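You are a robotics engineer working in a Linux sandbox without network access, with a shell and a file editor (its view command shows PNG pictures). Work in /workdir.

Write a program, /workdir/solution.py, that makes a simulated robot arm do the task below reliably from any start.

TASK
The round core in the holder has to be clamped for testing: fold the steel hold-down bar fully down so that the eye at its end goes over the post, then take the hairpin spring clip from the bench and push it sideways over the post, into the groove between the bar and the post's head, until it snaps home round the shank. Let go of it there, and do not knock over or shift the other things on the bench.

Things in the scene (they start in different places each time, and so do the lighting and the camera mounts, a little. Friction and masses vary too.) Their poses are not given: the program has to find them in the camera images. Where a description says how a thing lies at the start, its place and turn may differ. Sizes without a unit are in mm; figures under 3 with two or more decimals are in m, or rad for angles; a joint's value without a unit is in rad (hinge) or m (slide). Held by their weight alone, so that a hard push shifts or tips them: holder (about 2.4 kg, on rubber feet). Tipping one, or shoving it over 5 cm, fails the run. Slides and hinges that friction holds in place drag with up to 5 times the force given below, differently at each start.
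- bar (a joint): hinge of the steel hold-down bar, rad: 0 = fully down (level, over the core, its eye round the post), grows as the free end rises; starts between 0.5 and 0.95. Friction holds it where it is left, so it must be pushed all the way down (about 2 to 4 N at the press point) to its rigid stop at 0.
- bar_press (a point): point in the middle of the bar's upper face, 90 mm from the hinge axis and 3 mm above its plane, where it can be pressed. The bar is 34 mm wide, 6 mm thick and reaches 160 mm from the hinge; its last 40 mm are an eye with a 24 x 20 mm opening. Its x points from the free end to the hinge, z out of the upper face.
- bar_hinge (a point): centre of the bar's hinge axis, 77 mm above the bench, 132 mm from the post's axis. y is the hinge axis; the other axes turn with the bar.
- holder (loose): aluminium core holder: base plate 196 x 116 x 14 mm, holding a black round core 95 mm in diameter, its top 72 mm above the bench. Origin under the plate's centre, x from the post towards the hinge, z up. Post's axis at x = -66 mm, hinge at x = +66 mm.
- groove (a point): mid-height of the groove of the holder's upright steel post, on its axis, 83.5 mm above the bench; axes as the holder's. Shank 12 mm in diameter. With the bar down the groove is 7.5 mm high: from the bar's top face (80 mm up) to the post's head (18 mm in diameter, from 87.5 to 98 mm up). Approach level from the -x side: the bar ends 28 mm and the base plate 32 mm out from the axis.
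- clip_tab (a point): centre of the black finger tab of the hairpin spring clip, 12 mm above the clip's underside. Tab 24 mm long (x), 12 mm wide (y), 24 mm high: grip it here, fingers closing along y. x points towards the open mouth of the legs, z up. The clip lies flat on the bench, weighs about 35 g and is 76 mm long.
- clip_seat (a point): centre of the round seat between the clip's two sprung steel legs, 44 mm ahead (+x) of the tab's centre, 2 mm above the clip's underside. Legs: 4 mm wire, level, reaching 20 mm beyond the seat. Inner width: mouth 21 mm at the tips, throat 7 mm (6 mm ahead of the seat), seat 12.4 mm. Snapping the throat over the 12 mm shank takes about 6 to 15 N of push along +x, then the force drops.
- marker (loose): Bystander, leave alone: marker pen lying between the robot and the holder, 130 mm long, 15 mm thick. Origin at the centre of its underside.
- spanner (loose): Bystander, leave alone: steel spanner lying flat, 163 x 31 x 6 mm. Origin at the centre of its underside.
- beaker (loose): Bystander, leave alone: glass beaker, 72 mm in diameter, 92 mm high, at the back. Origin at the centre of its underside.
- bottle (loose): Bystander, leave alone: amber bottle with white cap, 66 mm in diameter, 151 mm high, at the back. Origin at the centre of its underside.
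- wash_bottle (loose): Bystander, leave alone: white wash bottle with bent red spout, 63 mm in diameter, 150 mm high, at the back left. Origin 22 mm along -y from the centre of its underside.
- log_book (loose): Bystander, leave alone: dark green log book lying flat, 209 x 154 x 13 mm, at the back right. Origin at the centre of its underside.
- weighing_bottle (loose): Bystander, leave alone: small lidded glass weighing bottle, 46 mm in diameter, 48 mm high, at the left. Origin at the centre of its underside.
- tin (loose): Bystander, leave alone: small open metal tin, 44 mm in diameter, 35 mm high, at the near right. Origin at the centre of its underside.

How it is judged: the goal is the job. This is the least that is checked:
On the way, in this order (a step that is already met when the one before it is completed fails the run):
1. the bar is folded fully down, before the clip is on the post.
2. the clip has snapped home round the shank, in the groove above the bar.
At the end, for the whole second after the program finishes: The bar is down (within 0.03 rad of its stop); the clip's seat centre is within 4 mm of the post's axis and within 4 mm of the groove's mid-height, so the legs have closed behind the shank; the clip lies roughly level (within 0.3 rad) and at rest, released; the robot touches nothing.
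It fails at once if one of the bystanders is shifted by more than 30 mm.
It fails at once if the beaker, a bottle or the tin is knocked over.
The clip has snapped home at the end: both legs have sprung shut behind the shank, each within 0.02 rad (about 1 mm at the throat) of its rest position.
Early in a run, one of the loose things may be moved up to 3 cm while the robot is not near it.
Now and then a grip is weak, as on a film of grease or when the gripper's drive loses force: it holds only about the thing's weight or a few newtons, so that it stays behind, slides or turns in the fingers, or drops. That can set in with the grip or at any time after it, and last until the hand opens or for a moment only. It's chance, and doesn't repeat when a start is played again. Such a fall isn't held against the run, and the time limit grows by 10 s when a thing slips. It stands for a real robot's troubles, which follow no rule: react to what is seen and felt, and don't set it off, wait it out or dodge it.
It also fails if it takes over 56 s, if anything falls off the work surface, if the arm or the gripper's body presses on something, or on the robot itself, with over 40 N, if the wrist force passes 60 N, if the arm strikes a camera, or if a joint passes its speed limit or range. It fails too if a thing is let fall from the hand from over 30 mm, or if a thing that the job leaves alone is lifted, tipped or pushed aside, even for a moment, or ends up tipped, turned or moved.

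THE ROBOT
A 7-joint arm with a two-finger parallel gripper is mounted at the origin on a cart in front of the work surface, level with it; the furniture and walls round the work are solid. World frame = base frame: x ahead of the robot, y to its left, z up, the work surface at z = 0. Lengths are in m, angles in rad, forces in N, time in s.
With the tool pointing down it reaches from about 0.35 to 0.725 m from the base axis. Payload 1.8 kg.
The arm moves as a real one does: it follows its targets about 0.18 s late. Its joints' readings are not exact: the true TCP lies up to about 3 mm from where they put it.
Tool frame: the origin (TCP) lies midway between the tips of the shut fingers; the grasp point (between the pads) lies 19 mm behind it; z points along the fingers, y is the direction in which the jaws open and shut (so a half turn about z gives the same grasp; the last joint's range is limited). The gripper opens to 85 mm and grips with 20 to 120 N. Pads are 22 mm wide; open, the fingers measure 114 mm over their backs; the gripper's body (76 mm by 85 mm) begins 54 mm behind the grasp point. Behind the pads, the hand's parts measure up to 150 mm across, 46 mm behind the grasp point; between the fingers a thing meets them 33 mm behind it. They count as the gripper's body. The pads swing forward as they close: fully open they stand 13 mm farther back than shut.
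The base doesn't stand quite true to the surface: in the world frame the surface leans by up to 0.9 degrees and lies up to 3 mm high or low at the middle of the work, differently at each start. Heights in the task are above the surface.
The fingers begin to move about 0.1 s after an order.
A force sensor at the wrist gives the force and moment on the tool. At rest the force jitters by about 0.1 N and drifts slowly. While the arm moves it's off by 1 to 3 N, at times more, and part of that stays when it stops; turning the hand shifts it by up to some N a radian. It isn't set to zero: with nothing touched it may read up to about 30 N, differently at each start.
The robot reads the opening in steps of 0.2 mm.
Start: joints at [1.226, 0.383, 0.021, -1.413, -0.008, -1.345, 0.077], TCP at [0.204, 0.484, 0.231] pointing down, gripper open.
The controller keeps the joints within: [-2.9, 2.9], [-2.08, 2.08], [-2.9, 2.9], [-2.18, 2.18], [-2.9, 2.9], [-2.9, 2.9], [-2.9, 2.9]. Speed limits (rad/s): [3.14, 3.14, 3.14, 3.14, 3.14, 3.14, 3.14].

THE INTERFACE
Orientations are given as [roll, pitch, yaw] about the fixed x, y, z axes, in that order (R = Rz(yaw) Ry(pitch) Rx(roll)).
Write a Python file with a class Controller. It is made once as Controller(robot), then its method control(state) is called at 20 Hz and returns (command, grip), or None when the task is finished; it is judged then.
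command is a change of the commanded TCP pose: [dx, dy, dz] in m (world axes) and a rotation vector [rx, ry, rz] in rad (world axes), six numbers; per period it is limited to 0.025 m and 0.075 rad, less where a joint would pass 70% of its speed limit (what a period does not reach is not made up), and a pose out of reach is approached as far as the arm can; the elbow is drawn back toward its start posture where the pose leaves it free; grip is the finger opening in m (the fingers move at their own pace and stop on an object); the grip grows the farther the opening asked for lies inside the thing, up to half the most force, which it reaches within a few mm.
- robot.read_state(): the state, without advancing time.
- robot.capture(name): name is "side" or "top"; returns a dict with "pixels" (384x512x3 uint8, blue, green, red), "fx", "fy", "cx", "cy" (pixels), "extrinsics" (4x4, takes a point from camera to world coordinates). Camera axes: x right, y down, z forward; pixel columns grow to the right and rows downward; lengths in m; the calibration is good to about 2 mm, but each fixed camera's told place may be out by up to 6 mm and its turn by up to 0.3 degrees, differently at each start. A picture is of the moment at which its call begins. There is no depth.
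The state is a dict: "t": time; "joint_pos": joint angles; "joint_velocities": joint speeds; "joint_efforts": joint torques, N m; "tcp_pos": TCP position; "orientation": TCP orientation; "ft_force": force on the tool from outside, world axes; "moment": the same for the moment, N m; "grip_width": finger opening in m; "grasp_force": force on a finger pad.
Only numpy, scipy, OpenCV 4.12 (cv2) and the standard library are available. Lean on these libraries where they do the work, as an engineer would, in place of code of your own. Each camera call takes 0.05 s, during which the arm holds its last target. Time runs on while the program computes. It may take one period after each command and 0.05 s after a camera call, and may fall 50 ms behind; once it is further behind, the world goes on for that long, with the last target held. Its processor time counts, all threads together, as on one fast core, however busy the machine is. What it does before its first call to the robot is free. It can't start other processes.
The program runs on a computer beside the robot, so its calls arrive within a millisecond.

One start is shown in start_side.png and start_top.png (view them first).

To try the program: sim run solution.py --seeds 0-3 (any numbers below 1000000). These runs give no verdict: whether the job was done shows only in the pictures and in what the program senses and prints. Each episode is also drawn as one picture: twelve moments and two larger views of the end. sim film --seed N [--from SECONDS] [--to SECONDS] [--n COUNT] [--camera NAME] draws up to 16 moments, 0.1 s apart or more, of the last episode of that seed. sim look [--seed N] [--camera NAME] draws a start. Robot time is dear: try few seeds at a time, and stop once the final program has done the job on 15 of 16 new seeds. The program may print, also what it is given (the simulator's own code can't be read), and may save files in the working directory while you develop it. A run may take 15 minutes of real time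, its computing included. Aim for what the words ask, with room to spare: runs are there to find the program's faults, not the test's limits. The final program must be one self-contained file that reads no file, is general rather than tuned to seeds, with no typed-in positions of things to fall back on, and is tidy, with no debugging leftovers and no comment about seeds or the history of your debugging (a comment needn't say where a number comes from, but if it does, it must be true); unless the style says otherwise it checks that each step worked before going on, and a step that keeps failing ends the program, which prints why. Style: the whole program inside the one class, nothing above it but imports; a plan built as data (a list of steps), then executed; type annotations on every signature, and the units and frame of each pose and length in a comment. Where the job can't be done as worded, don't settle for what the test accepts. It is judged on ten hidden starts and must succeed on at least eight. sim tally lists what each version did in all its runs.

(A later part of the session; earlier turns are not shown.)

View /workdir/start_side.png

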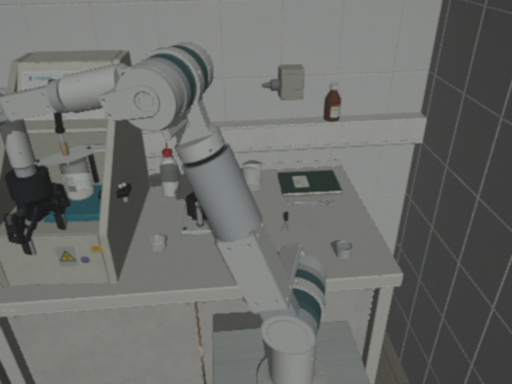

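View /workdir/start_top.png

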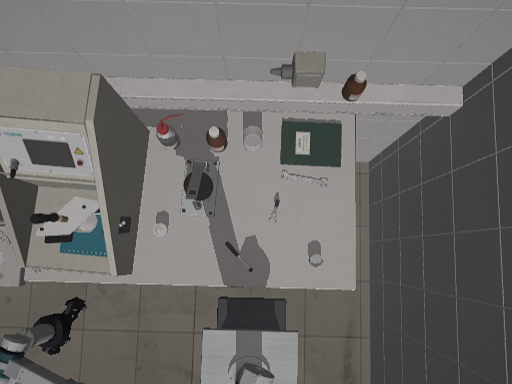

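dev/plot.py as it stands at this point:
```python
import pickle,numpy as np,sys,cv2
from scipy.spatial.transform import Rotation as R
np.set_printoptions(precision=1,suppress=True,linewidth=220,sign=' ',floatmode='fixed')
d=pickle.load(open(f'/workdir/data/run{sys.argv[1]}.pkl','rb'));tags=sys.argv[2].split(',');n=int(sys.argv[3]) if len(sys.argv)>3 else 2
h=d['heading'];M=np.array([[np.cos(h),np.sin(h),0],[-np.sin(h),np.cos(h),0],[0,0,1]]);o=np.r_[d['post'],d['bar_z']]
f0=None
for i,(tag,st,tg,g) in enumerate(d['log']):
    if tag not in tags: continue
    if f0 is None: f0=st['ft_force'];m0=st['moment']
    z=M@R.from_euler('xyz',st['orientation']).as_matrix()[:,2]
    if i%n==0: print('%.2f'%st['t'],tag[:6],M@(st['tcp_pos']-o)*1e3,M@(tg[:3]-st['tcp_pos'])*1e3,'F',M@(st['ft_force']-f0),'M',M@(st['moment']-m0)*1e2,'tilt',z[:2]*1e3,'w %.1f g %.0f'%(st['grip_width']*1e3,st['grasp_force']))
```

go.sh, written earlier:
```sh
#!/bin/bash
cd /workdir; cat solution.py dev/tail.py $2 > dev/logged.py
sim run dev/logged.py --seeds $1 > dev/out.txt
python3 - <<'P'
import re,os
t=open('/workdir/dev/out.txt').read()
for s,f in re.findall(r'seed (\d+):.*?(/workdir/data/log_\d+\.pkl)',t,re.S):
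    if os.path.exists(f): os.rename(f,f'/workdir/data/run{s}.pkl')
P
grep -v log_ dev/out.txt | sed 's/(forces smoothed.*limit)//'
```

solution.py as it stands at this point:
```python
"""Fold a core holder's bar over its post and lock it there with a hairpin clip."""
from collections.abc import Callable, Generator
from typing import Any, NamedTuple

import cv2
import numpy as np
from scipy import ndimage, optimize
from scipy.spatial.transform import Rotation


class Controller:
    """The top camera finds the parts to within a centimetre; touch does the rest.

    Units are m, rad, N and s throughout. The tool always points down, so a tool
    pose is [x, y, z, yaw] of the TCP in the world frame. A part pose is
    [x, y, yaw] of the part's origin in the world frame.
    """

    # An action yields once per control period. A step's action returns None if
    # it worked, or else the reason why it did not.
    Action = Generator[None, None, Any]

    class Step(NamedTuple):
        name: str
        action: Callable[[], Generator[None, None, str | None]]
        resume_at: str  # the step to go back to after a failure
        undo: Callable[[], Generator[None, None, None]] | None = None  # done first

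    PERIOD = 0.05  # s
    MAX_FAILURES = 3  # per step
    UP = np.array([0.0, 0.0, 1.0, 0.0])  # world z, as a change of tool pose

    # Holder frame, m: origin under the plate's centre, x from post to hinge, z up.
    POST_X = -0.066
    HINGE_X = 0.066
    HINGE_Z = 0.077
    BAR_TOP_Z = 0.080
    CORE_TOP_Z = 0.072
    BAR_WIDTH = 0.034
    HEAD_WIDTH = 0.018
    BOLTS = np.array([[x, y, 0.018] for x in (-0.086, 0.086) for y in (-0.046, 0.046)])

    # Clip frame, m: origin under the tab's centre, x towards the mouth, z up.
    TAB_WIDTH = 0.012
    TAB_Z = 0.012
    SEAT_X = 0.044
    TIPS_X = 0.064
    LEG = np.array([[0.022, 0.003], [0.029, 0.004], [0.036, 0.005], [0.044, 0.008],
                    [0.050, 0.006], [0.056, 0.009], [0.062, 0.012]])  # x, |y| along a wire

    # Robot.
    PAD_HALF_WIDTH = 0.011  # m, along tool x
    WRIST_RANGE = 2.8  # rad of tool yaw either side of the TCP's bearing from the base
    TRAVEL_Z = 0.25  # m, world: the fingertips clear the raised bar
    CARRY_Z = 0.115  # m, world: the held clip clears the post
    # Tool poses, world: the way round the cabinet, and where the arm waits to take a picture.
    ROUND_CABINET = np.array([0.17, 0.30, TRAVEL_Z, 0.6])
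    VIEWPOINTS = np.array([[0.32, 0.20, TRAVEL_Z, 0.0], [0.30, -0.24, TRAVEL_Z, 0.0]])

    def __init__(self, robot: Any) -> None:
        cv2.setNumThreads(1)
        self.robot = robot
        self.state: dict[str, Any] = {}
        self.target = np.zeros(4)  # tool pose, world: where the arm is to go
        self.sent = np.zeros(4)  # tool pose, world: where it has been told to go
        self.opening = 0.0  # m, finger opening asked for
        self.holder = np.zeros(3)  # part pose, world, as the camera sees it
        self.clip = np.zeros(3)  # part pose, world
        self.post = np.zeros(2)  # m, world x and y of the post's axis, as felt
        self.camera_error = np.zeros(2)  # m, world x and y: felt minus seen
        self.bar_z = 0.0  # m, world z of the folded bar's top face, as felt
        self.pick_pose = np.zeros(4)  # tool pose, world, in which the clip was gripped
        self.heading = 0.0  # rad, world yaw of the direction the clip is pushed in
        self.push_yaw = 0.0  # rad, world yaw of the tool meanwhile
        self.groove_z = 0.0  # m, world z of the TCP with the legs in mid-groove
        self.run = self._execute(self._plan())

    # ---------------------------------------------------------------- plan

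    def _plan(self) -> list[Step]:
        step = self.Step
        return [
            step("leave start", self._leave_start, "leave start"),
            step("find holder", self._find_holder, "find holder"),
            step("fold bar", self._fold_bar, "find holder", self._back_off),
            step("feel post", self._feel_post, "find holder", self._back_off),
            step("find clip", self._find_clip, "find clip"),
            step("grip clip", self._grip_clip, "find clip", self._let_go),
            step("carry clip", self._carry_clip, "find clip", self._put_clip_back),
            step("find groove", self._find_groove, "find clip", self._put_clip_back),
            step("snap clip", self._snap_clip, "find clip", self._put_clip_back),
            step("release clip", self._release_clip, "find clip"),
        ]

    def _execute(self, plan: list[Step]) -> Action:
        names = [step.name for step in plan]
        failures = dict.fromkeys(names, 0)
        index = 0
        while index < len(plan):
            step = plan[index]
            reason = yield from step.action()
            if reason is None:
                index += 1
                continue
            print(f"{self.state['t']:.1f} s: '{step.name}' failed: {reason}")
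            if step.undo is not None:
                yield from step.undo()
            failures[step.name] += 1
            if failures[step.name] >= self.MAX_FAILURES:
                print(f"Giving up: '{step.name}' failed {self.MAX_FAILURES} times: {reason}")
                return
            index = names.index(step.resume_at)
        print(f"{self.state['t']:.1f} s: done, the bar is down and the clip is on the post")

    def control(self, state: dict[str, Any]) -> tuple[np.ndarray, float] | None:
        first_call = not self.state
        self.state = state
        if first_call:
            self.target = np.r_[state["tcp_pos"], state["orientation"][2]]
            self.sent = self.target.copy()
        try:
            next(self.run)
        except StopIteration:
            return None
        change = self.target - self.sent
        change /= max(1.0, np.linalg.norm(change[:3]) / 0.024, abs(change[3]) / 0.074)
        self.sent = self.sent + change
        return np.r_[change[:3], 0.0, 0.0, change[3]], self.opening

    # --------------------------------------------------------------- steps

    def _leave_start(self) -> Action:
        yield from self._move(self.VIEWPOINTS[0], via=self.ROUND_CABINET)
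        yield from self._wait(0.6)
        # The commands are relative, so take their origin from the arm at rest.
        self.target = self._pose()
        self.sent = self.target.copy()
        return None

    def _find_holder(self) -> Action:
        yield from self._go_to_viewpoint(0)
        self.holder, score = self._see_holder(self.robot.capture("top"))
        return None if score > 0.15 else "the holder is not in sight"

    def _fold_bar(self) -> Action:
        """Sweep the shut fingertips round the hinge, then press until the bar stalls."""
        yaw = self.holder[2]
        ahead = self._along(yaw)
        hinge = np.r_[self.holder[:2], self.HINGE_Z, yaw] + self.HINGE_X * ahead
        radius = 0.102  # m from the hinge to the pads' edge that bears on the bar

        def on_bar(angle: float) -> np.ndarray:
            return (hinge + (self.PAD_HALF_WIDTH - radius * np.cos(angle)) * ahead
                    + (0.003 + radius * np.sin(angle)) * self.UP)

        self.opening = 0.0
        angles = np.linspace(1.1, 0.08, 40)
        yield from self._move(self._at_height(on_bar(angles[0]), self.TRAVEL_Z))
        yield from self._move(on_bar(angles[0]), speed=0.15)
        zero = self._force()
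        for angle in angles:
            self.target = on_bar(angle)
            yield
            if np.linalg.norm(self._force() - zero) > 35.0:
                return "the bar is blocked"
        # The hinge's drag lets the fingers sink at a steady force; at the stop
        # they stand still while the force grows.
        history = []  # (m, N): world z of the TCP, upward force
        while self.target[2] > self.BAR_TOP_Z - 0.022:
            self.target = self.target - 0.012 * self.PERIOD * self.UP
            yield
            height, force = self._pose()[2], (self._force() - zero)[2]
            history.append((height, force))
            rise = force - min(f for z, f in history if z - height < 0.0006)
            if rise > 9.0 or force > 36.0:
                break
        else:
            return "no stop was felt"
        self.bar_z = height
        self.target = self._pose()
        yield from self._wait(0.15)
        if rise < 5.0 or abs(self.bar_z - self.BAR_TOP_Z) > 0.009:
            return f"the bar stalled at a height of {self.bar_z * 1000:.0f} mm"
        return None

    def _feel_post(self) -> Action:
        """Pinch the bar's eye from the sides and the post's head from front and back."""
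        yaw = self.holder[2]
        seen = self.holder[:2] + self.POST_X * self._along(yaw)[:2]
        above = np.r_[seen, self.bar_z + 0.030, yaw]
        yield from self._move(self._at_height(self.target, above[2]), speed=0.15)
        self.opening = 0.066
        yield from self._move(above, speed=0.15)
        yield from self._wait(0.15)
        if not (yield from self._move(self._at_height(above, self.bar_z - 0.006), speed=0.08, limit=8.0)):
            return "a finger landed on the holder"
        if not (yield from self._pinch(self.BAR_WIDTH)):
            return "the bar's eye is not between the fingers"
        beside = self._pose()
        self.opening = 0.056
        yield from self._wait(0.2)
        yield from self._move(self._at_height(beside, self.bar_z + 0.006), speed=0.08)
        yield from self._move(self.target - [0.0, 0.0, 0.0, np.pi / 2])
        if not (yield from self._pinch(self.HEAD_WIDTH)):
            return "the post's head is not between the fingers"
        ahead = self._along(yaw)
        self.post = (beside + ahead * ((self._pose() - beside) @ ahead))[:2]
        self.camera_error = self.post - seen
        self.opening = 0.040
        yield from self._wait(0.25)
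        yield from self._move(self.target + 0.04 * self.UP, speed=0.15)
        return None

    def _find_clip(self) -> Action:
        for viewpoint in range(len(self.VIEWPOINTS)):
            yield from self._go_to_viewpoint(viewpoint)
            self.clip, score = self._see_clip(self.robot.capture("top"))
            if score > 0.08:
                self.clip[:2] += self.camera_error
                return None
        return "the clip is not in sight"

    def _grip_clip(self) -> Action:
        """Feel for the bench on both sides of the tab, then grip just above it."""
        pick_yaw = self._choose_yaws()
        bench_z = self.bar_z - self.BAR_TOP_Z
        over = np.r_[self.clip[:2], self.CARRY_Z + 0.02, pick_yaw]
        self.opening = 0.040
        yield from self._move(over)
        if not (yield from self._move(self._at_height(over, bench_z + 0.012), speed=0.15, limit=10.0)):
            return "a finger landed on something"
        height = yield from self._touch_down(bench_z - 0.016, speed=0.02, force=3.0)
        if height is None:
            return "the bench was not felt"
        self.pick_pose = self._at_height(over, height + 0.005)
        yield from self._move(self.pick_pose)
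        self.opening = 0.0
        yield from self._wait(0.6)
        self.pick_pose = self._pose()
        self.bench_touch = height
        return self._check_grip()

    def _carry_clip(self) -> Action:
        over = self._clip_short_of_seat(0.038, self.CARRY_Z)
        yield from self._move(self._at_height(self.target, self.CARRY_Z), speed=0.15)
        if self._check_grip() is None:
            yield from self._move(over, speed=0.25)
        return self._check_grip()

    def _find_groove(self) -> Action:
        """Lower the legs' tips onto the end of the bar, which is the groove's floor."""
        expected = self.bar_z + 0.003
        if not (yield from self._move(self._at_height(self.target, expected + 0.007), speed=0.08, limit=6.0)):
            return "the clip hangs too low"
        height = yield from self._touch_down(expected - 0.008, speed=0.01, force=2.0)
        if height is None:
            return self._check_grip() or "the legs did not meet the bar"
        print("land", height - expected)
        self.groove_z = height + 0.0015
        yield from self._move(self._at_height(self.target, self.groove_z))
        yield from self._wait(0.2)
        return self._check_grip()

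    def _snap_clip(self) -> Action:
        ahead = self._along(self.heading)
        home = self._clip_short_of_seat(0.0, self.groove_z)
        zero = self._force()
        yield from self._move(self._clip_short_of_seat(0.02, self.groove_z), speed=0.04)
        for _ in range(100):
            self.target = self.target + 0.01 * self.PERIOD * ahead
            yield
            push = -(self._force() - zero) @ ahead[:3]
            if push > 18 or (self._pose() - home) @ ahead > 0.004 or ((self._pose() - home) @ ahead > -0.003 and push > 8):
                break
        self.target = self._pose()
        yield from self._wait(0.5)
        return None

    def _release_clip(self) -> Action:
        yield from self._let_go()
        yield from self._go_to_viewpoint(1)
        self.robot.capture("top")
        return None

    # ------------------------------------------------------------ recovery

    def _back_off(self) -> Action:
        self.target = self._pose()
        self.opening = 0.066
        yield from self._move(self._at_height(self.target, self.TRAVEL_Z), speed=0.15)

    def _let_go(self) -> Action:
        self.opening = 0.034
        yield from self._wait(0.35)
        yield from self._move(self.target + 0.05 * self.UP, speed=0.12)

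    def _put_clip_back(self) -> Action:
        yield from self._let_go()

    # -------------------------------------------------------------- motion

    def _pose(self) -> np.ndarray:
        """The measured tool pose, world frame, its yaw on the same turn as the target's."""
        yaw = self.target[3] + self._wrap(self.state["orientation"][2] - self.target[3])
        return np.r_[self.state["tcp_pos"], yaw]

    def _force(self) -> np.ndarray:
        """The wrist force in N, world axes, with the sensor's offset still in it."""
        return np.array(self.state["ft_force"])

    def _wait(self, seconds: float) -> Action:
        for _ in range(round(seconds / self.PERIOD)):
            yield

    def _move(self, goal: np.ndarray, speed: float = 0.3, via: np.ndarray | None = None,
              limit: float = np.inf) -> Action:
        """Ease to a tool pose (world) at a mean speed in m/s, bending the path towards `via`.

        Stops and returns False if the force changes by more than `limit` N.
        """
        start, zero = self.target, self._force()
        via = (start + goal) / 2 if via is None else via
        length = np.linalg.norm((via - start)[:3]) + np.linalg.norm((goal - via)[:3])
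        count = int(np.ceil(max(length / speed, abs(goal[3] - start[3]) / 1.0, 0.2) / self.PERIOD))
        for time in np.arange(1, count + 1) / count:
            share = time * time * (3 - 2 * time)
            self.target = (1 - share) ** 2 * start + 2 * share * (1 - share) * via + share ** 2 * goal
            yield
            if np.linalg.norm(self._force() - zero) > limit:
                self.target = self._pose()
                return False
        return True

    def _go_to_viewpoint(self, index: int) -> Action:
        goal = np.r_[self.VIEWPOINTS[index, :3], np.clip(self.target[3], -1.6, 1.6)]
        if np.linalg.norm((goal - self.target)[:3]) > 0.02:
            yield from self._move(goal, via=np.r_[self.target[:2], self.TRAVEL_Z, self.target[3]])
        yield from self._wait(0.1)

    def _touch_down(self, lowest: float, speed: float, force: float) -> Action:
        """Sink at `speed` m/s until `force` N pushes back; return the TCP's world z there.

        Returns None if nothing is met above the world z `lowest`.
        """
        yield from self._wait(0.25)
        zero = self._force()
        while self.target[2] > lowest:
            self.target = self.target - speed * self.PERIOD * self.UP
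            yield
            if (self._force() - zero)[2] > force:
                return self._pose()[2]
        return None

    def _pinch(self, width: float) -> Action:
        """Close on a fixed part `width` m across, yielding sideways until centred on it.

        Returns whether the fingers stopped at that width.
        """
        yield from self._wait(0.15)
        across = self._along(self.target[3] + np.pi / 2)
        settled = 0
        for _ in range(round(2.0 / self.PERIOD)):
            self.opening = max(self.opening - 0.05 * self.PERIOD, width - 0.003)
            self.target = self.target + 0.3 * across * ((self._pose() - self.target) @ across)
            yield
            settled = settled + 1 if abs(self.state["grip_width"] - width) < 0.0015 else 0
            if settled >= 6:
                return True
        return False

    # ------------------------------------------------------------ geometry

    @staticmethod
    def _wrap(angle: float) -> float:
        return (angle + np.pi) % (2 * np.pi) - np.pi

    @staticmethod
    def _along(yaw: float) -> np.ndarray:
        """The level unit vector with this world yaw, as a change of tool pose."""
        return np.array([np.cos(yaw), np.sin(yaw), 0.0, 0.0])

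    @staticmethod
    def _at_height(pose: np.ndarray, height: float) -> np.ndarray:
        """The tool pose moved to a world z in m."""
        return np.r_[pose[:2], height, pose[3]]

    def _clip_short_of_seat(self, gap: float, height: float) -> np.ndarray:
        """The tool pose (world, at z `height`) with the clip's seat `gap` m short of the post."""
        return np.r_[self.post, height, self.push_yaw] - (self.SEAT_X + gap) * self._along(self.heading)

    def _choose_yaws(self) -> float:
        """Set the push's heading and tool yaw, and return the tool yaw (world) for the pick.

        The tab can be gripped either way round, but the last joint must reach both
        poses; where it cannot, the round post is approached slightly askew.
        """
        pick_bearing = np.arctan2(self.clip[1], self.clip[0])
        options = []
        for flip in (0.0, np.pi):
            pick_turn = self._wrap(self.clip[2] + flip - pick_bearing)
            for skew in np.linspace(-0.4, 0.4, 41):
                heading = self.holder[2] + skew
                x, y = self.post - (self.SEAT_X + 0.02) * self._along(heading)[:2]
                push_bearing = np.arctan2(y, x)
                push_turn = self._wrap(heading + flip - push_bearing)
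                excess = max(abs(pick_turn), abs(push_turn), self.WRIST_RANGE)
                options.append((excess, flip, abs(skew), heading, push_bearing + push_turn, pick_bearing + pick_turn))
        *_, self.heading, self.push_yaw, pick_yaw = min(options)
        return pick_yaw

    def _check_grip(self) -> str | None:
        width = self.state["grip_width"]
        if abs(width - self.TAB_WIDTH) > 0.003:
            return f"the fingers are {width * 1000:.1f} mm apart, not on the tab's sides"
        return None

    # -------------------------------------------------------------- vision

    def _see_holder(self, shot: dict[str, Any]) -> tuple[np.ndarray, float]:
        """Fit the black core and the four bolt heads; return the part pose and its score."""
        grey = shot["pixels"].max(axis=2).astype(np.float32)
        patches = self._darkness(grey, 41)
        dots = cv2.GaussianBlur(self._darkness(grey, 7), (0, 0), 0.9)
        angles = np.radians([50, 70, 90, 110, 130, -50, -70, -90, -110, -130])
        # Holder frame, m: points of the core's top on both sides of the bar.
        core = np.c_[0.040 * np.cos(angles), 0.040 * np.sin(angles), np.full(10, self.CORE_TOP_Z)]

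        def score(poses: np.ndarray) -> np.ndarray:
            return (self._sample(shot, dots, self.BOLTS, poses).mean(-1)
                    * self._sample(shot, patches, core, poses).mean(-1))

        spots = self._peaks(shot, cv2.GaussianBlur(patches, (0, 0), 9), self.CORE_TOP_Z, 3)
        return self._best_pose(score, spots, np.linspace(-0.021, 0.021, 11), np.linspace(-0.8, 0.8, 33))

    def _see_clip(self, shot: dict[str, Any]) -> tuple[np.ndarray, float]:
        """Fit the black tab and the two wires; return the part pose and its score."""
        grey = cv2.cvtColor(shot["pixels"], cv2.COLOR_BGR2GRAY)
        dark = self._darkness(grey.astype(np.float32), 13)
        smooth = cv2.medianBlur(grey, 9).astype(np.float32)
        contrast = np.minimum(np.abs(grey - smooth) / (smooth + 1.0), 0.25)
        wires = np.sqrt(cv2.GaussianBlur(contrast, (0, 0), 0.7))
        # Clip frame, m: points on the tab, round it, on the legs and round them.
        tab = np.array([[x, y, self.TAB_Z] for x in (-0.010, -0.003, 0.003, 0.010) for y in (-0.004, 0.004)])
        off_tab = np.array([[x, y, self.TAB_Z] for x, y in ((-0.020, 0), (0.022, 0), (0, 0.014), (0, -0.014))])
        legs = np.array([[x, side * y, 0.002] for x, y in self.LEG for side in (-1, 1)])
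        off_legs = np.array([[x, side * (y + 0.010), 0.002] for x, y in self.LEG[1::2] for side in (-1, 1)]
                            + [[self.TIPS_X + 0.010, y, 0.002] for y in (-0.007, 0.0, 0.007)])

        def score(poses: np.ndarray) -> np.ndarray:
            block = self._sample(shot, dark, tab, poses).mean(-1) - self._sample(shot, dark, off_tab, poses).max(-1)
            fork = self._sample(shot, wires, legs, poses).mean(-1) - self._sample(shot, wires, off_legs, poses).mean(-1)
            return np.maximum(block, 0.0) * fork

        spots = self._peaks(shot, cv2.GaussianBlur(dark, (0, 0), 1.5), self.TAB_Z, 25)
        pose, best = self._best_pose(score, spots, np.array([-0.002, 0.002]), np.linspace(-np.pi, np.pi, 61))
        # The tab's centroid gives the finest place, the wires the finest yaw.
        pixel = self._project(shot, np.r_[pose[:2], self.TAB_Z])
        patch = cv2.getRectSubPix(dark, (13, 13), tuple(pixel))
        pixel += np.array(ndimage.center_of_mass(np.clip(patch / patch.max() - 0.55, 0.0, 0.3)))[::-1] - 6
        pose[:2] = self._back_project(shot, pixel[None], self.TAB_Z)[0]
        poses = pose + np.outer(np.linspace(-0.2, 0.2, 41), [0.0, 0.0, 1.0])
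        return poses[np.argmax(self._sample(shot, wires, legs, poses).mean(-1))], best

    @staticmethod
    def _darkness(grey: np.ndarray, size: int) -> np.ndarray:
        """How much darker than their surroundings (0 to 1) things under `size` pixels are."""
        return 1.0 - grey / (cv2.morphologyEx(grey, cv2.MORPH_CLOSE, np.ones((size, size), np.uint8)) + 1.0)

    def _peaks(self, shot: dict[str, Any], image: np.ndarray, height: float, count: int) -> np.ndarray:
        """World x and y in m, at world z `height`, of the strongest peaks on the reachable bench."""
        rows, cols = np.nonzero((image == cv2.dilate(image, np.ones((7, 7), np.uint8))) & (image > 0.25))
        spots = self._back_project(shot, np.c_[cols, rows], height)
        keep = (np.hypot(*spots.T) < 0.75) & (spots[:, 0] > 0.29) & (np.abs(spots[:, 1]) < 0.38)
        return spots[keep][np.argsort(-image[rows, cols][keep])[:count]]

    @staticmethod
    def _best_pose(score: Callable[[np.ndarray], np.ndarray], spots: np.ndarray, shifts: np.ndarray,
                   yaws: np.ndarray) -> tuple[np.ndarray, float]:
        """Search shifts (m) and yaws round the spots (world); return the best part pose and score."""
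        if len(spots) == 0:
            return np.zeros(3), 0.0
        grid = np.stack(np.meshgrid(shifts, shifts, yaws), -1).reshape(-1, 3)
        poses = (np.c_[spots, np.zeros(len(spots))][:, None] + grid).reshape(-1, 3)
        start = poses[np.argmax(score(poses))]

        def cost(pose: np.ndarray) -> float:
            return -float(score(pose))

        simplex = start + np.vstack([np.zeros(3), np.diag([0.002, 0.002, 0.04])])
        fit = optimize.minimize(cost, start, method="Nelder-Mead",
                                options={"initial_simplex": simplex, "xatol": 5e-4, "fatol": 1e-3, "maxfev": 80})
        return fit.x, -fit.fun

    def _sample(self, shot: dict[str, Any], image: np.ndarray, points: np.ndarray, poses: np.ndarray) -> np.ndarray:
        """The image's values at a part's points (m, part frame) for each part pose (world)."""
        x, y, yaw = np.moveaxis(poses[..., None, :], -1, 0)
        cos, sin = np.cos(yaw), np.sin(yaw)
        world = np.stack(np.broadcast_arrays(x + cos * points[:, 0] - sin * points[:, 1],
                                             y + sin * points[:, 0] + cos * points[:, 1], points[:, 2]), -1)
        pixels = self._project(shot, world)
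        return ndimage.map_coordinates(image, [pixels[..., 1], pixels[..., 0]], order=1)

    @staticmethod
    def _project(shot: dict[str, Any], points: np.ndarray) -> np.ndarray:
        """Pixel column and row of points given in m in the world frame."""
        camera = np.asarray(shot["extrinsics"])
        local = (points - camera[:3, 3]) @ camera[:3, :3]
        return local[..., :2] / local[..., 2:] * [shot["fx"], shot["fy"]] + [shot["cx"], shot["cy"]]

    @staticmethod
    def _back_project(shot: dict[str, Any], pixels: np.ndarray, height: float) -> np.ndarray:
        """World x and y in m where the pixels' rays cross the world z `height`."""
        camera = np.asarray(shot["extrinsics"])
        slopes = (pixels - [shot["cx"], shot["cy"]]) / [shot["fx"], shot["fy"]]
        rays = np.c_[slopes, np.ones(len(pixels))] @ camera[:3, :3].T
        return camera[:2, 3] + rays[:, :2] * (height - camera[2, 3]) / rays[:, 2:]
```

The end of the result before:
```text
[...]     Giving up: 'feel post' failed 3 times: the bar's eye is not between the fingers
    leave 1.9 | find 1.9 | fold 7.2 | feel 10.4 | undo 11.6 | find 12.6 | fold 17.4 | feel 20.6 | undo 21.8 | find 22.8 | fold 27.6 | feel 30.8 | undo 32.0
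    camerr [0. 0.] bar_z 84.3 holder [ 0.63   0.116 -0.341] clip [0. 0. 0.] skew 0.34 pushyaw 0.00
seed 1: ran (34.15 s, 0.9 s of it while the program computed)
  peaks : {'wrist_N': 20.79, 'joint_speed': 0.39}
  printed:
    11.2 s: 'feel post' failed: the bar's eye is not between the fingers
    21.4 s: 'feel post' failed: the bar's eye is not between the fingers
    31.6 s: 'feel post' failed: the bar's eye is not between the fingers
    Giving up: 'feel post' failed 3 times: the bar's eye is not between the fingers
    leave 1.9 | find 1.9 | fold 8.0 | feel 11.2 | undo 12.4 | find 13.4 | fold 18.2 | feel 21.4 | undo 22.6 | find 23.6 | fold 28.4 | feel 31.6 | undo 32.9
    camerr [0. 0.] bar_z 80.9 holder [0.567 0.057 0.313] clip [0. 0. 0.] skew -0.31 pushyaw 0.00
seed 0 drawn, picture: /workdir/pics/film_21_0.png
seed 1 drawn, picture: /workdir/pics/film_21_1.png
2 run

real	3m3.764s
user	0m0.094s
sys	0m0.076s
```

```bash
cd /workdir; python3 dev/plot.py 0 "feel post" 2 | head -34;  python3 dev/plot.py 1 "fold bar" 3 | head -42; python3 dev/plot.py 1 "feel post" 3 | head -22
```

View /workdir/pics/film_21_0.png

```text
7.22 feel p [606.0 124.6  -0.2] [  0.0   0.0  15.0] F [ 1.5  0.1 -1.9] M [  4.9 -26.6   0.5] tilt [-0.3  0.7] w 0.0 g 8
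7.33 feel p [ 605.9  124.5    0.2] [  0.1   0.1  29.6] F [  8.1   0.1 -15.9] M [   3.4 -148.0    0.1] tilt [-1.3  0.3] w 0.0 g 1
7.42 feel p [ 604.3  121.9    8.6] [-8.4  6.3 21.3] F [  7.2  -0.4 -17.5] M [ -13.4 -153.6   -0.3] tilt [-8.6 -5.0] w 0.0 g 0
7.53 feel p [ 605.8  121.1   21.5] [-28.7  13.7   8.4] F [  9.9  -0.6 -18.3] M [ -13.9 -167.0   -0.2] tilt [ 1.6 -3.4] w 6.0 g 0
7.62 feel p [ 599.4  119.3   29.0] [-32.4  19.1   0.9] F [  8.9  -3.3 -17.2] M [ -33.9 -160.9    1.3] tilt [  7.5 -11.0] w 20.9 g 0
7.72 feel p [ 583.6  130.7   30.4] [-16.6   7.7  -0.5] F [  7.3  -0.0 -17.9] M [ -11.3 -151.8   -0.1] tilt [ 2.2  1.2] w 35.8 g 0
7.83 feel p [ 572.2  139.8   30.8] [-5.2 -1.4 -2.2] F [  7.0   1.8 -17.7] M [   2.2 -143.9   -1.2] tilt [-2.7  8.2] w 50.7 g 0
7.92 feel p [ 570.1  135.8   31.0] [ -3.0   2.5 -10.4] F [  7.9  -0.8 -16.4] M [ -19.4 -152.2   -0.2] tilt [ 0.7 -1.8] w 65.0 g 0
8.03 feel p [ 569.0  135.4   28.6] [ -2.0   3.0 -19.8] F [  8.3  -1.2 -17.5] M [ -15.3 -155.2    0.7] tilt [ 1.6 -1.5] w 66.0 g 0
8.12 feel p [ 569.0  136.1   24.2] [ -2.0   2.3 -25.8] F [  7.9  -1.4 -15.8] M [ -18.7 -155.3    0.4] tilt [ 6.4 -1.8] w 66.0 g 0
8.22 feel p [ 568.2  137.6   13.6] [ -1.1   0.8 -19.8] F [  7.7  -0.5 -16.7] M [ -13.7 -152.0    1.4] tilt [ 4.5  1.0] w 66.0 g 0
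8.32 feel p [ 567.8  136.4    3.6] [-0.8  2.0 -9.7] F [  8.2  -2.1 -17.1] M [ -16.2 -153.5   -0.2] tilt [ 2.4 -0.7] w 66.0 g 0
8.43 feel p [567.4 136.9  -2.1] [-0.5  1.1 -4.1] F [  8.1  -1.2 -17.2] M [ -14.5 -153.6    0.2] tilt [ 0.9 -0.5] w 66.0 g 0
8.53 feel p [567.2 138.0  -4.0] [-0.3 -0.0 -2.1] F [  8.1  -0.8 -17.3] M [ -15.9 -155.5    0.2] tilt [ 0.8 -0.3] w 66.0 g 0
8.62 feel p [566.9 138.8  -4.8] [ 0.1 -0.4 -1.4] F [  8.1  -1.3 -17.5] M [ -15.1 -153.8   -0.4] tilt [ 0.4  0.8] w 61.1 g 0
8.72 feel p [567.2 137.7  -4.9] [-0.3  0.4 -1.2] F [  8.4  -1.1 -17.0] M [ -16.1 -154.3   -0.2] tilt [ 0.8 -0.7] w 56.0 g 0
8.82 feel p [567.2 137.9  -5.2] [-0.3  0.2 -1.0] F [  8.1  -0.9 -17.3] M [ -16.9 -154.0    0.6] tilt [ 0.3  0.2] w 51.1 g 0
8.93 feel p [567.2 137.5  -5.3] [-0.3  0.4 -0.8] F [  8.0  -1.1 -16.9] M [ -16.6 -154.0    0.2] tilt [ 0.0 -0.2] w 46.0 g 0
9.03 feel p [567.2 137.2  -5.5] [-0.4  0.4 -0.7] F [  8.1  -1.1 -17.0] M [ -14.9 -155.3   -0.4] tilt [-0.2 -0.1] w 41.1 g 0
9.12 feel p [567.6 137.8  -5.7] [-0.8 -0.1 -0.5] F [  8.0  -0.3 -16.7] M [ -11.0 -152.6    0.9] tilt [ 1.3  2.5] w 36.2 g 0
9.22 feel p [568.0 138.4  -5.5] [-1.1 -0.2 -0.7] F [  7.6  -0.2 -13.5] M [   5.6 -146.7    1.0] tilt [ 2.7  3.3] w 31.9 g 50
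9.32 feel p [568.0 138.4  -5.5] [-1.0  0.1 -0.7] F [  7.7   0.1 -12.7] M [   9.4 -148.3    0.0] tilt [ 2.6  2.8] w 31.9 g 50
9.43 feel p [568.0 138.4  -5.5] [-0.9  0.2 -0.7] F [  7.9   0.1 -12.6] M [  11.9 -152.3   -0.8] tilt [ 2.4  2.3] w 31.9 g 50
9.53 feel p [568.0 138.4  -5.5] [-0.9  0.3 -0.7] F [  8.6   0.2 -12.9] M [  16.8 -164.9   -0.3] tilt [ 2.2  1.8] w 31.9 g 50
9.62 feel p [568.0 138.3  -5.5] [-0.9  0.3 -0.7] F [  9.2   0.5 -12.8] M [  22.6 -176.0    0.5] tilt [ 2.0  1.5] w 31.9 g 50
9.72 feel p [568.0 138.3  -5.5] [-0.9  0.3 -0.7] F [  9.4   0.6 -13.1] M [  27.8 -184.0    0.1] tilt [ 1.8  1.4] w 31.9 g 50
9.82 feel p [568.0 138.3  -5.5] [-0.9  0.3 -0.7] F [  9.9   0.6 -13.1] M [  31.3 -191.1    0.4] tilt [ 1.5  1.2] w 31.9 g 50
9.93 feel p [568.0 138.3  -5.5] [-0.9  0.3 -0.7] F [ 10.3   0.8 -13.0] M [  33.5 -196.9   -0.7] tilt [ 1.3  1.2] w 31.9 g 50
10.03 feel p [568.0 138.3  -5.5] [-0.9  0.3 -0.7] F [ 10.3   1.0 -13.1] M [  36.9 -201.7   -0.8] tilt [ 1.2  1.1] w 31.9 g 50
10.12 feel p [568.0 138.3  -5.5] [-0.9  0.3 -0.7] F [ 10.4   1.2 -12.8] M [  39.7 -202.9   -0.5] tilt [ 1.0  1.1] w 31.9 g 50
10.22 feel p [568.0 138.3  -5.5] [-0.9  0.3 -0.7] F [ 10.4   1.3 -12.4] M [  41.3 -205.1   -0.9] tilt [ 0.8  1.0] w 31.9 g 50
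10.32 feel p [568.0 138.3  -5.5] [-0.9  0.3 -0.7] F [ 10.4   1.3 -12.3] M [  44.3 -206.4   -0.2] tilt [ 0.7  1.0] w 31.9 g 50
17.38 feel p [606.9 123.6  -0.0] [ 0.0  0.0  4.7] F [ 6.6  0.1 -4.2] M [  12.2 -122.8    0.8] tilt [ 0.8 -0.2] w 0.0 g 6
17.48 feel p [ 606.9  123.6    0.0] [  0.0   0.0  25.3] F [ 7.9  0.4 -7.3] M [  10.2 -147.8    0.7] tilt [ 0.4 -0.9] w 0.0 g 5
1.95 fold b [ 324.6  200.2  173.3] [ 1.2 -0.8 -0.3] F [ 0.0  0.0  0.0] M [ 0.0  0.0  0.0] tilt [-1.8 -1.3] w 0.0 g 0
3.05 fold b [ 325.0  199.0  173.8] [ 24.9 -11.4  -1.1] F [-0.7  0.2 -0.0] M [ 6.3  1.6 -1.7] tilt [-1.5  2.0] w 0.0 g 0
3.20 fold b [ 338.1  191.6  172.9] [ 56.7 -26.0  -0.9] F [-0.2  0.4 -0.8] M [ 4.7  3.6 -1.4] tilt [-4.2  0.5] w 0.0 g 0
3.35 fold b [ 373.7  175.5  172.7] [ 77.1 -37.3  -1.5] F [-2.0 -1.0 -0.4] M [ 2.1  2.0 -2.5] tilt [-3.4 -0.6] w 0.0 g 0
3.50 fold b [ 424.3  151.0  172.5] [ 84.1 -41.1  -2.1] F [-1.4  0.1 -0.2] M [ 2.9  1.2 -0.8] tilt [-3.1 -1.7] w 0.0 g 0
3.65 fold b [ 480.8  123.1  172.0] [ 77.2 -37.6  -2.4] F [ 0.2  0.0 -1.7] M [ 3.2 -2.2 -1.3] tilt [-2.7 -3.4] w 0.0 g 0
3.80 fold b [ 535.4   96.4  171.0] [ 54.7 -26.6  -1.8] F [ 2.8 -0.4 -0.1] M [  2.9 -12.2  -1.5] tilt [ 2.7 -3.7] w 0.0 g 0
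3.95 fold b [ 575.1   71.3  169.8] [21.9 -4.9 -2.6] F [-0.2 -2.2 -1.7] M [-10.1  -9.4  -2.5] tilt [ 2.2 -8.9] w 0.0 g 0
4.10 fold b [ 592.7   63.1  167.8] [  4.4   3.2 -22.5] F [ 0.2 -0.7  0.4] M [-3.3 -3.4 -1.5] tilt [ 1.2 -3.4] w 0.0 g 0
4.25 fold b [ 597.5   64.2  157.1] [ -0.5   2.1 -43.4] F [ 0.3 -1.0  0.9] M [ 1.6 -3.9 -2.4] tilt [ 3.3  0.5] w 0.0 g 0
4.40 fold b [ 599.2   66.5  130.3] [ -2.1  -0.1 -38.5] F [-0.0 -0.1  1.3] M [-0.2  0.2 -3.3] tilt [ 4.8  1.6] w 0.0 g 0
4.55 fold b [ 598.2   68.3  104.8] [ -3.4  -2.7 -16.1] F [ 1.2 -0.3  0.1] M [-0.4 -1.0 -1.0] tilt [ 1.0  2.1] w 0.0 g 0
4.70 fold b [ 597.0   67.2   93.4] [-8.7 -3.6 -8.7] F [ 0.6 -0.8  0.3] M [ 0.5 -1.9 -3.3] tilt [ 0.6 -0.2] w 0.0 g 0
4.85 fold b [ 592.0   63.3   85.2] [-10.0  -1.7  -5.2] F [ 0.6 -0.3  0.2] M [-1.0 -0.6 -2.5] tilt [-2.9 -1.4] w 0.0 g 0
5.00 fold b [ 585.9   60.4   81.8] [-9.8 -0.7 -6.9] F [-0.2 -0.8  0.6] M [ 0.7 -0.2 -2.3] tilt [-1.4 -1.3] w 0.0 g 0
5.15 fold b [ 579.6   59.2   77.7] [-8.9 -1.2 -8.3] F [ 0.3 -0.5  0.5] M [ 0.6 -1.0 -2.1] tilt [-0.9 -0.3] w 0.0 g 0
5.30 fold b [ 573.5   57.9   72.6] [-7.9 -1.5 -9.2] F [ 0.0 -0.7  0.4] M [ 1.4 -0.6 -2.4] tilt [-1.6 -0.3] w 0.0 g 0
5.45 fold b [ 568.4   56.5   66.8] [-7.3 -1.6 -9.9] F [ 0.3 -0.4  0.0] M [ 0.9 -0.9 -2.9] tilt [-0.9 -0.2] w 0.0 g 0
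5.60 fold b [ 564.7   55.4   61.7] [ -7.7  -1.7 -11.5] F [ 0.2  0.9  6.9] M [17.2  0.8 -3.2] tilt [ 2.5  0.1] w -0.0 g 3
5.75 fold b [ 561.3   54.2   56.9] [ -7.8  -1.7 -13.8] F [ 0.3  1.3  6.8] M [14.1  1.7 -1.8] tilt [ 6.1  0.0] w -0.0 g 3
5.90 fold b [ 556.9   52.8   49.8] [ -6.5  -1.2 -14.1] F [-1.0  0.7  7.2] M [11.9 19.9 -3.0] tilt [ 4.5 -0.2] w -0.0 g 3
6.05 fold b [ 553.1   51.6   42.4] [ -5.1  -0.8 -14.3] F [-1.1 -0.1  7.6] M [ 9.7 34.2 -2.1] tilt [ 2.9 -0.5] w -0.0 g 3
6.20 fold b [ 550.1   50.7   35.6] [ -4.1  -0.5 -15.1] F [-2.1  0.6  7.3] M [ 7.6 42.3 -2.3] tilt [ 3.2 -0.3] w -0.0 g 3
6.35 fold b [ 548.0   50.0   29.4] [ -3.2  -0.2 -16.9] F [-2.7 -0.1  6.8] M [ 6.0 52.2 -1.8] tilt [ 5.2  0.3] w -0.0 g 3
6.50 fold b [ 545.8   49.3   21.8] [ -1.6   0.3 -15.2] F [-3.2 -0.5  6.7] M [ 3.9 70.0 -3.1] tilt [ 4.1  0.2] w -0.0 g 3
6.65 fold b [ 544.3   48.8   14.6] [-0.1  0.8 -9.7] F [-3.8 -0.5  6.4] M [-0.8 78.9 -4.0] tilt [ 2.2 -0.1] w -0.0 g 3
6.80 fold b [ 543.8   48.7   11.1] [ 0.5  0.9 -8.1] F [-4.4 -0.1  6.0] M [-2.0 86.4 -3.5] tilt [ 1.4 -0.2] w -0.0 g 3
6.95 fold b [ 543.5   48.6    9.0] [ 0.7  1.0 -7.7] F [-4.7 -0.2  6.5] M [-2.9 92.8 -3.0] tilt [ 0.8 -0.2] w -0.0 g 3
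7.10 fold b [ 543.3   48.5    7.0] [ 1.0  1.1 -7.6] F [-4.9 -0.5  6.4] M [-4.6 98.4 -4.1] tilt [ 0.2 -0.3] w -0.0 g 3
7.25 fold b [ 543.1   48.5    5.1] [ 1.2  1.1 -7.5] F [-5.2 -0.6  6.3] M [ -4.1 101.8  -2.7] tilt [-0.4 -0.4] w -0.0 g 3
7.40 fold b [ 542.9   48.4    3.2] [ 1.3  1.2 -7.4] F [-5.2 -0.8  6.3] M [ -5.7 104.6  -4.2] tilt [-0.8 -0.4] w -0.0 g 3
7.55 fold b [ 542.8   48.4    1.4] [ 1.5  1.2 -7.3] F [-5.6 -0.8  6.2] M [ -5.2 108.2  -2.8] tilt [-1.2 -0.4] w 0.0 g 3
7.70 fold b [ 542.7   48.4    0.0] [ 1.5  1.2 -7.8] F [-6.2 -0.6  9.6] M [ -0.3 126.6  -3.7] tilt [-1.4 -0.4] w 0.0 g 5
7.85 fold b [542.7  48.4  -0.2] [ 0.0  0.0  0.0] F [-8.8  0.1 16.7] M [  6.8 176.1  -4.7] tilt [-0.9 -0.6] w 0.0 g 8
13.40 fold b [ 339.4  187.2  172.4] [-17.6  12.0  -3.3] F [-2.3  1.8 -0.3] M [19.0 16.1 -2.3] tilt [-6.2 13.2] w 66.0 g 0
13.60 fold b [ 323.2  199.1  171.8] [ 23.2 -11.8  -2.7] F [-0.7  0.1 -0.5] M [ 4.7  3.3 -2.2] tilt [-1.1  5.5] w 60.3 g 0
13.75 fold b [ 335.0  191.9  170.0] [ 56.8 -26.7  -0.9] F [ 0.0 -0.3  0.3] M [ 3.6  5.5 -2.5] tilt [-2.3  1.3] w 37.9 g 0
13.90 fold b [ 371.1  175.8  170.1] [ 77.5 -38.2  -1.0] F [ 0.1 -0.3  0.3] M [ 2.9  3.3 -2.0] tilt [-1.7  1.6] w 15.1 g 0
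14.05 fold b [ 422.7  151.5  170.5] [ 84.4 -42.2  -1.4] F [-0.1 -1.3  1.1] M [ 1.6  0.5 -3.9] tilt [-0.8 -0.7] w 0.0 g 0
14.20 fold b [ 480.1  123.8  170.7] [ 77.3 -38.9  -1.6] F [ 0.7 -0.8  2.0] M [-0.2 -3.0 -1.6] tilt [-0.5 -2.9] w 0.0 g 0
14.35 fold b [ 535.5   96.3  170.5] [ 54.6 -27.2  -1.4] F [ 1.6 -0.5  0.5] M [  1.6 -13.4  -2.4] tilt [ 4.8 -3.1] w 0.0 g 0
14.50 fold b [ 576.0   70.3  170.0] [21.1 -4.7 -2.8] F [ 0.7 -0.6 -0.8] M [-9.0 -8.5 -2.2] tilt [ 5.2 -9.7] w 0.0 g 0
8.00 feel p [542.7  48.4  -0.1] [ 0.0 -0.0  4.6] F [ 0.0  0.0  0.0] M [ 0.0  0.0  0.0] tilt [-0.5  0.3] w 0.0 g 5
8.15 feel p [ 543.8   48.0    1.6] [-1.0  0.5 28.3] F [  9.2  -0.5 -11.9] M [  -3.5 -161.9    2.1] tilt [ 3.1 -0.5] w 0.0 g 0
8.30 feel p [ 541.9   46.6   19.5] [-18.2  -3.8  10.4] F [ 7.2  0.5 -9.8] M [  -2.6 -153.0    1.4] tilt [-1.8 -2.3] w 0.0 g 0
8.45 feel p [ 534.8   45.0   30.0] [-30.0  -7.9  -0.2] F [  8.7  -0.4 -11.0] M [  -4.1 -154.4    1.2] tilt [ 5.9 -0.8] w 20.9 g 0
8.60 feel p [ 514.3   38.7   32.0] [-9.4 -1.6 -2.1] F [  6.0   0.2 -11.4] M [  -5.8 -144.0    0.5] tilt [-1.0 -0.8] w 43.2 g 0
8.75 feel p [ 507.9   35.5   31.5] [ -3.1   1.6 -10.9] F [  7.7  -0.2 -11.0] M [  -3.5 -151.8    1.7] tilt [ 0.5 -0.0] w 65.0 g 0
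8.90 feel p [ 506.9   35.4   27.5] [ -2.0   1.8 -24.3] F [  7.2  -0.4 -10.8] M [  -2.6 -152.4    1.4] tilt [ 4.5  0.3] w 66.0 g 0
9.05 feel p [ 506.2   36.2   13.1] [ -1.4   0.9 -19.2] F [  8.3  -0.5 -11.6] M [  -2.6 -154.3    1.5] tilt [ 3.4 -0.3] w 66.0 g 0
9.20 feel p [505.5  36.1  -0.2] [-0.6  1.1 -6.0] F [  7.9  -0.2 -11.3] M [  -3.1 -152.4    0.4] tilt [ 0.4 -1.1] w 66.0 g 0
9.35 feel p [505.6  36.5  -4.2] [-0.5  0.0 -2.0] F [  7.5  -0.3 -11.3] M [  -1.1 -153.2    1.4] tilt [ 0.4 -0.4] w 66.0 g 0
9.50 feel p [505.7  36.6  -5.0] [-0.7 -0.1 -1.1] F [  7.7  -0.1 -11.5] M [  -1.9 -153.9    1.3] tilt [ 0.4  0.2] w 58.6 g 0
9.65 feel p [505.8  36.1  -5.2] [-0.6  0.1 -0.9] F [  7.7  -0.2 -11.3] M [  -0.8 -153.1    1.7] tilt [ 0.1  0.5] w 51.1 g 0
9.80 feel p [506.4  34.5  -5.1] [-1.0  0.9 -1.1] F [  7.8  -1.3 -10.3] M [  -8.5 -155.6    1.2] tilt [ 1.4 -2.5] w 43.7 g 0
9.95 feel p [507.6  30.7  -5.2] [-1.4  2.0 -1.0] F [  7.7  -1.9 -11.2] M [ -16.1 -153.1    0.4] tilt [ 4.4 -3.9] w 36.2 g 0
10.10 feel p [507.6  30.3  -4.8] [-0.8  0.7 -1.3] F [ 7.8 -0.3 -5.5] M [ -17.1 -159.0    7.4] tilt [ 4.1 -3.4] w 31.9 g 49
10.25 feel p [507.6  30.3  -4.8] [-0.7  0.1 -1.3] F [ 7.8 -0.2 -3.9] M [ -14.9 -157.8    2.8] tilt [ 3.9 -2.5] w 31.9 g 49
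10.40 feel p [507.6  30.3  -4.8] [-0.6 -0.1 -1.3] F [ 7.7  0.1 -4.2] M [ -15.6 -156.6    0.3] tilt [ 3.5 -1.8] w 31.9 g 49
10.55 feel p [507.6  30.3  -4.8] [-0.6 -0.1 -1.3] F [ 7.8 -0.1 -4.2] M [ -17.8 -158.0    0.4] tilt [ 3.3 -1.7] w 31.9 g 49
10.70 feel p [507.6  30.3  -4.8] [-0.6 -0.2 -1.3] F [ 7.6 -0.1 -3.9] M [ -20.1 -156.6    0.5] tilt [ 3.1 -1.5] w 31.9 g 49
10.85 feel p [507.6  30.3  -4.8] [-0.6 -0.2 -1.3] F [ 7.5  0.0 -3.8] M [ -16.3 -156.5   -0.7] tilt [ 2.9 -1.5] w 31.9 g 49
11.00 feel p [507.6  30.3  -4.8] [-0.6 -0.2 -1.3] F [ 7.6 -0.2 -3.6] M [ -18.2 -157.4    1.7] tilt [ 2.7 -1.6] w 31.9 g 49
11.15 feel p [507.6  30.3  -4.8] [-0.6 -0.2 -1.3] F [ 7.6  0.0 -3.5] M [ -17.5 -156.0    0.8] tilt [ 2.5 -1.6] w 31.9 g 49
Exception ignored on flushing sys.stdout:
BrokenPipeError: [Errno 32] Broken pipe
```

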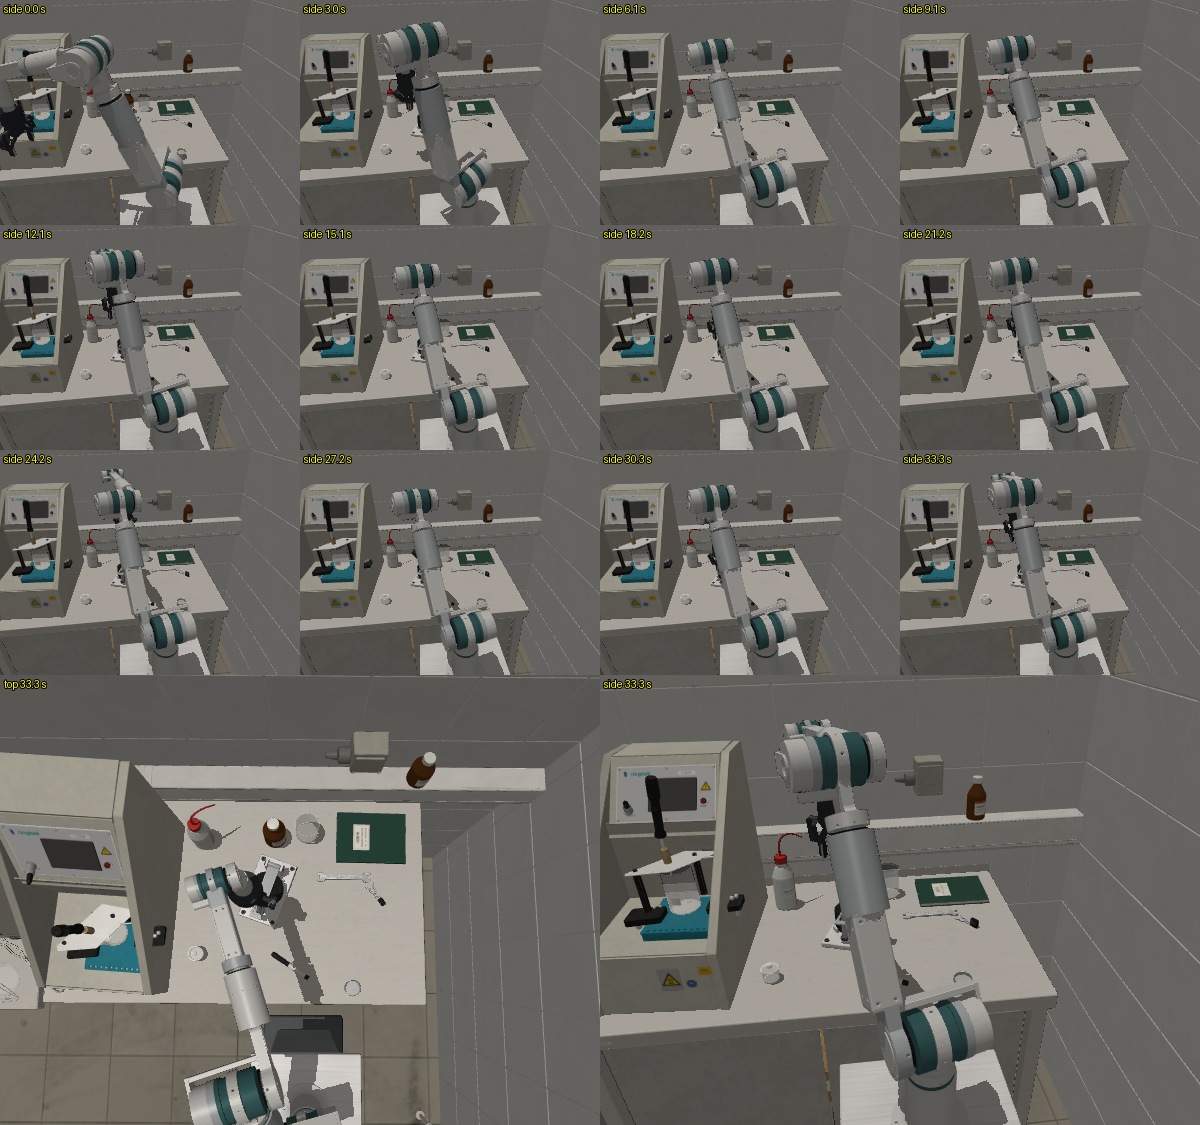

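```bash
cd /workdir; python3 - <<'E'
s=open('solution.py').read()
s=s.replace("width - 0.003)\n","width - 0.005)\n")
s=s.replace('''abs(self.state["grip_width"] - width) < 0.0015 else 0''','''-0.0035 < self.state["grip_width"] - width < 0.001 else 0''')
s=s.replace("settled >= 6","settled >= 5")
s=s.replace("if abs(width - self.TAB_WIDTH) > 0.003:","if not -0.004 < width - self.TAB_WIDTH < 0.002:")
open('solution.py','w').write(s)
E
dev/go.sh 0-1; for s in 0 1; do python3 dev/plot.py $s "find groove,snap clip,release clip" 2 | head -90; done
```

```text
seed 0: ran (42.05 s)
  peaks : {'wrist_N': 19.68, 'joint_speed': 0.59}
  printed:
    13.1 s: 'feel post' failed: the post's head is not between the fingers
    26.4 s: 'feel post' failed: the post's head is not between the fingers
    39.6 s: 'feel post' failed: the post's head is not between the fingers
    Giving up: 'feel post' failed 3 times: the post's head is not between the fingers
    leave 1.9 | find 1.9 | fold 6.7 | feel 13.1 | undo 14.2 | find 15.1 | fold 20.0 | feel 26.4 | undo 27.4 | find 28.4 | fold 33.3 | feel 39.6 | undo 40.8
    camerr [0. 0.] bar_z 84.4 holder [ 0.63   0.116 -0.341] clip [0. 0. 0.] skew 0.34 pushyaw 0.00
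seed 1: ran (43.45 s)
  peaks : {'wrist_N': 20.89, 'joint_speed': 0.61}
  printed:
    13.4 s: 'feel post' failed: the post's head is not between the fingers
    27.2 s: 'feel post' failed: the post's head is not between the fingers
    41.0 s: 'feel post' failed: the post's head is not between the fingers
    Giving up: 'feel post' failed 3 times: the post's head is not between the fingers
    leave 1.9 | find 1.9 | fold 7.1 | feel 13.4 | undo 14.6 | find 15.6 | fold 20.9 | feel 27.2 | undo 28.4 | find 29.4 | fold 34.7 | feel 41.0 | undo 42.1
    camerr [0. 0.] bar_z 81.0 holder [0.568 0.056 0.318] clip [0. 0. 0.] skew -0.32 pushyaw 0.00
seed 0 drawn, picture: /workdir/pics/film_23_0.png
seed 1 drawn, picture: /workdir/pics/film_23_1.png
2 run
```

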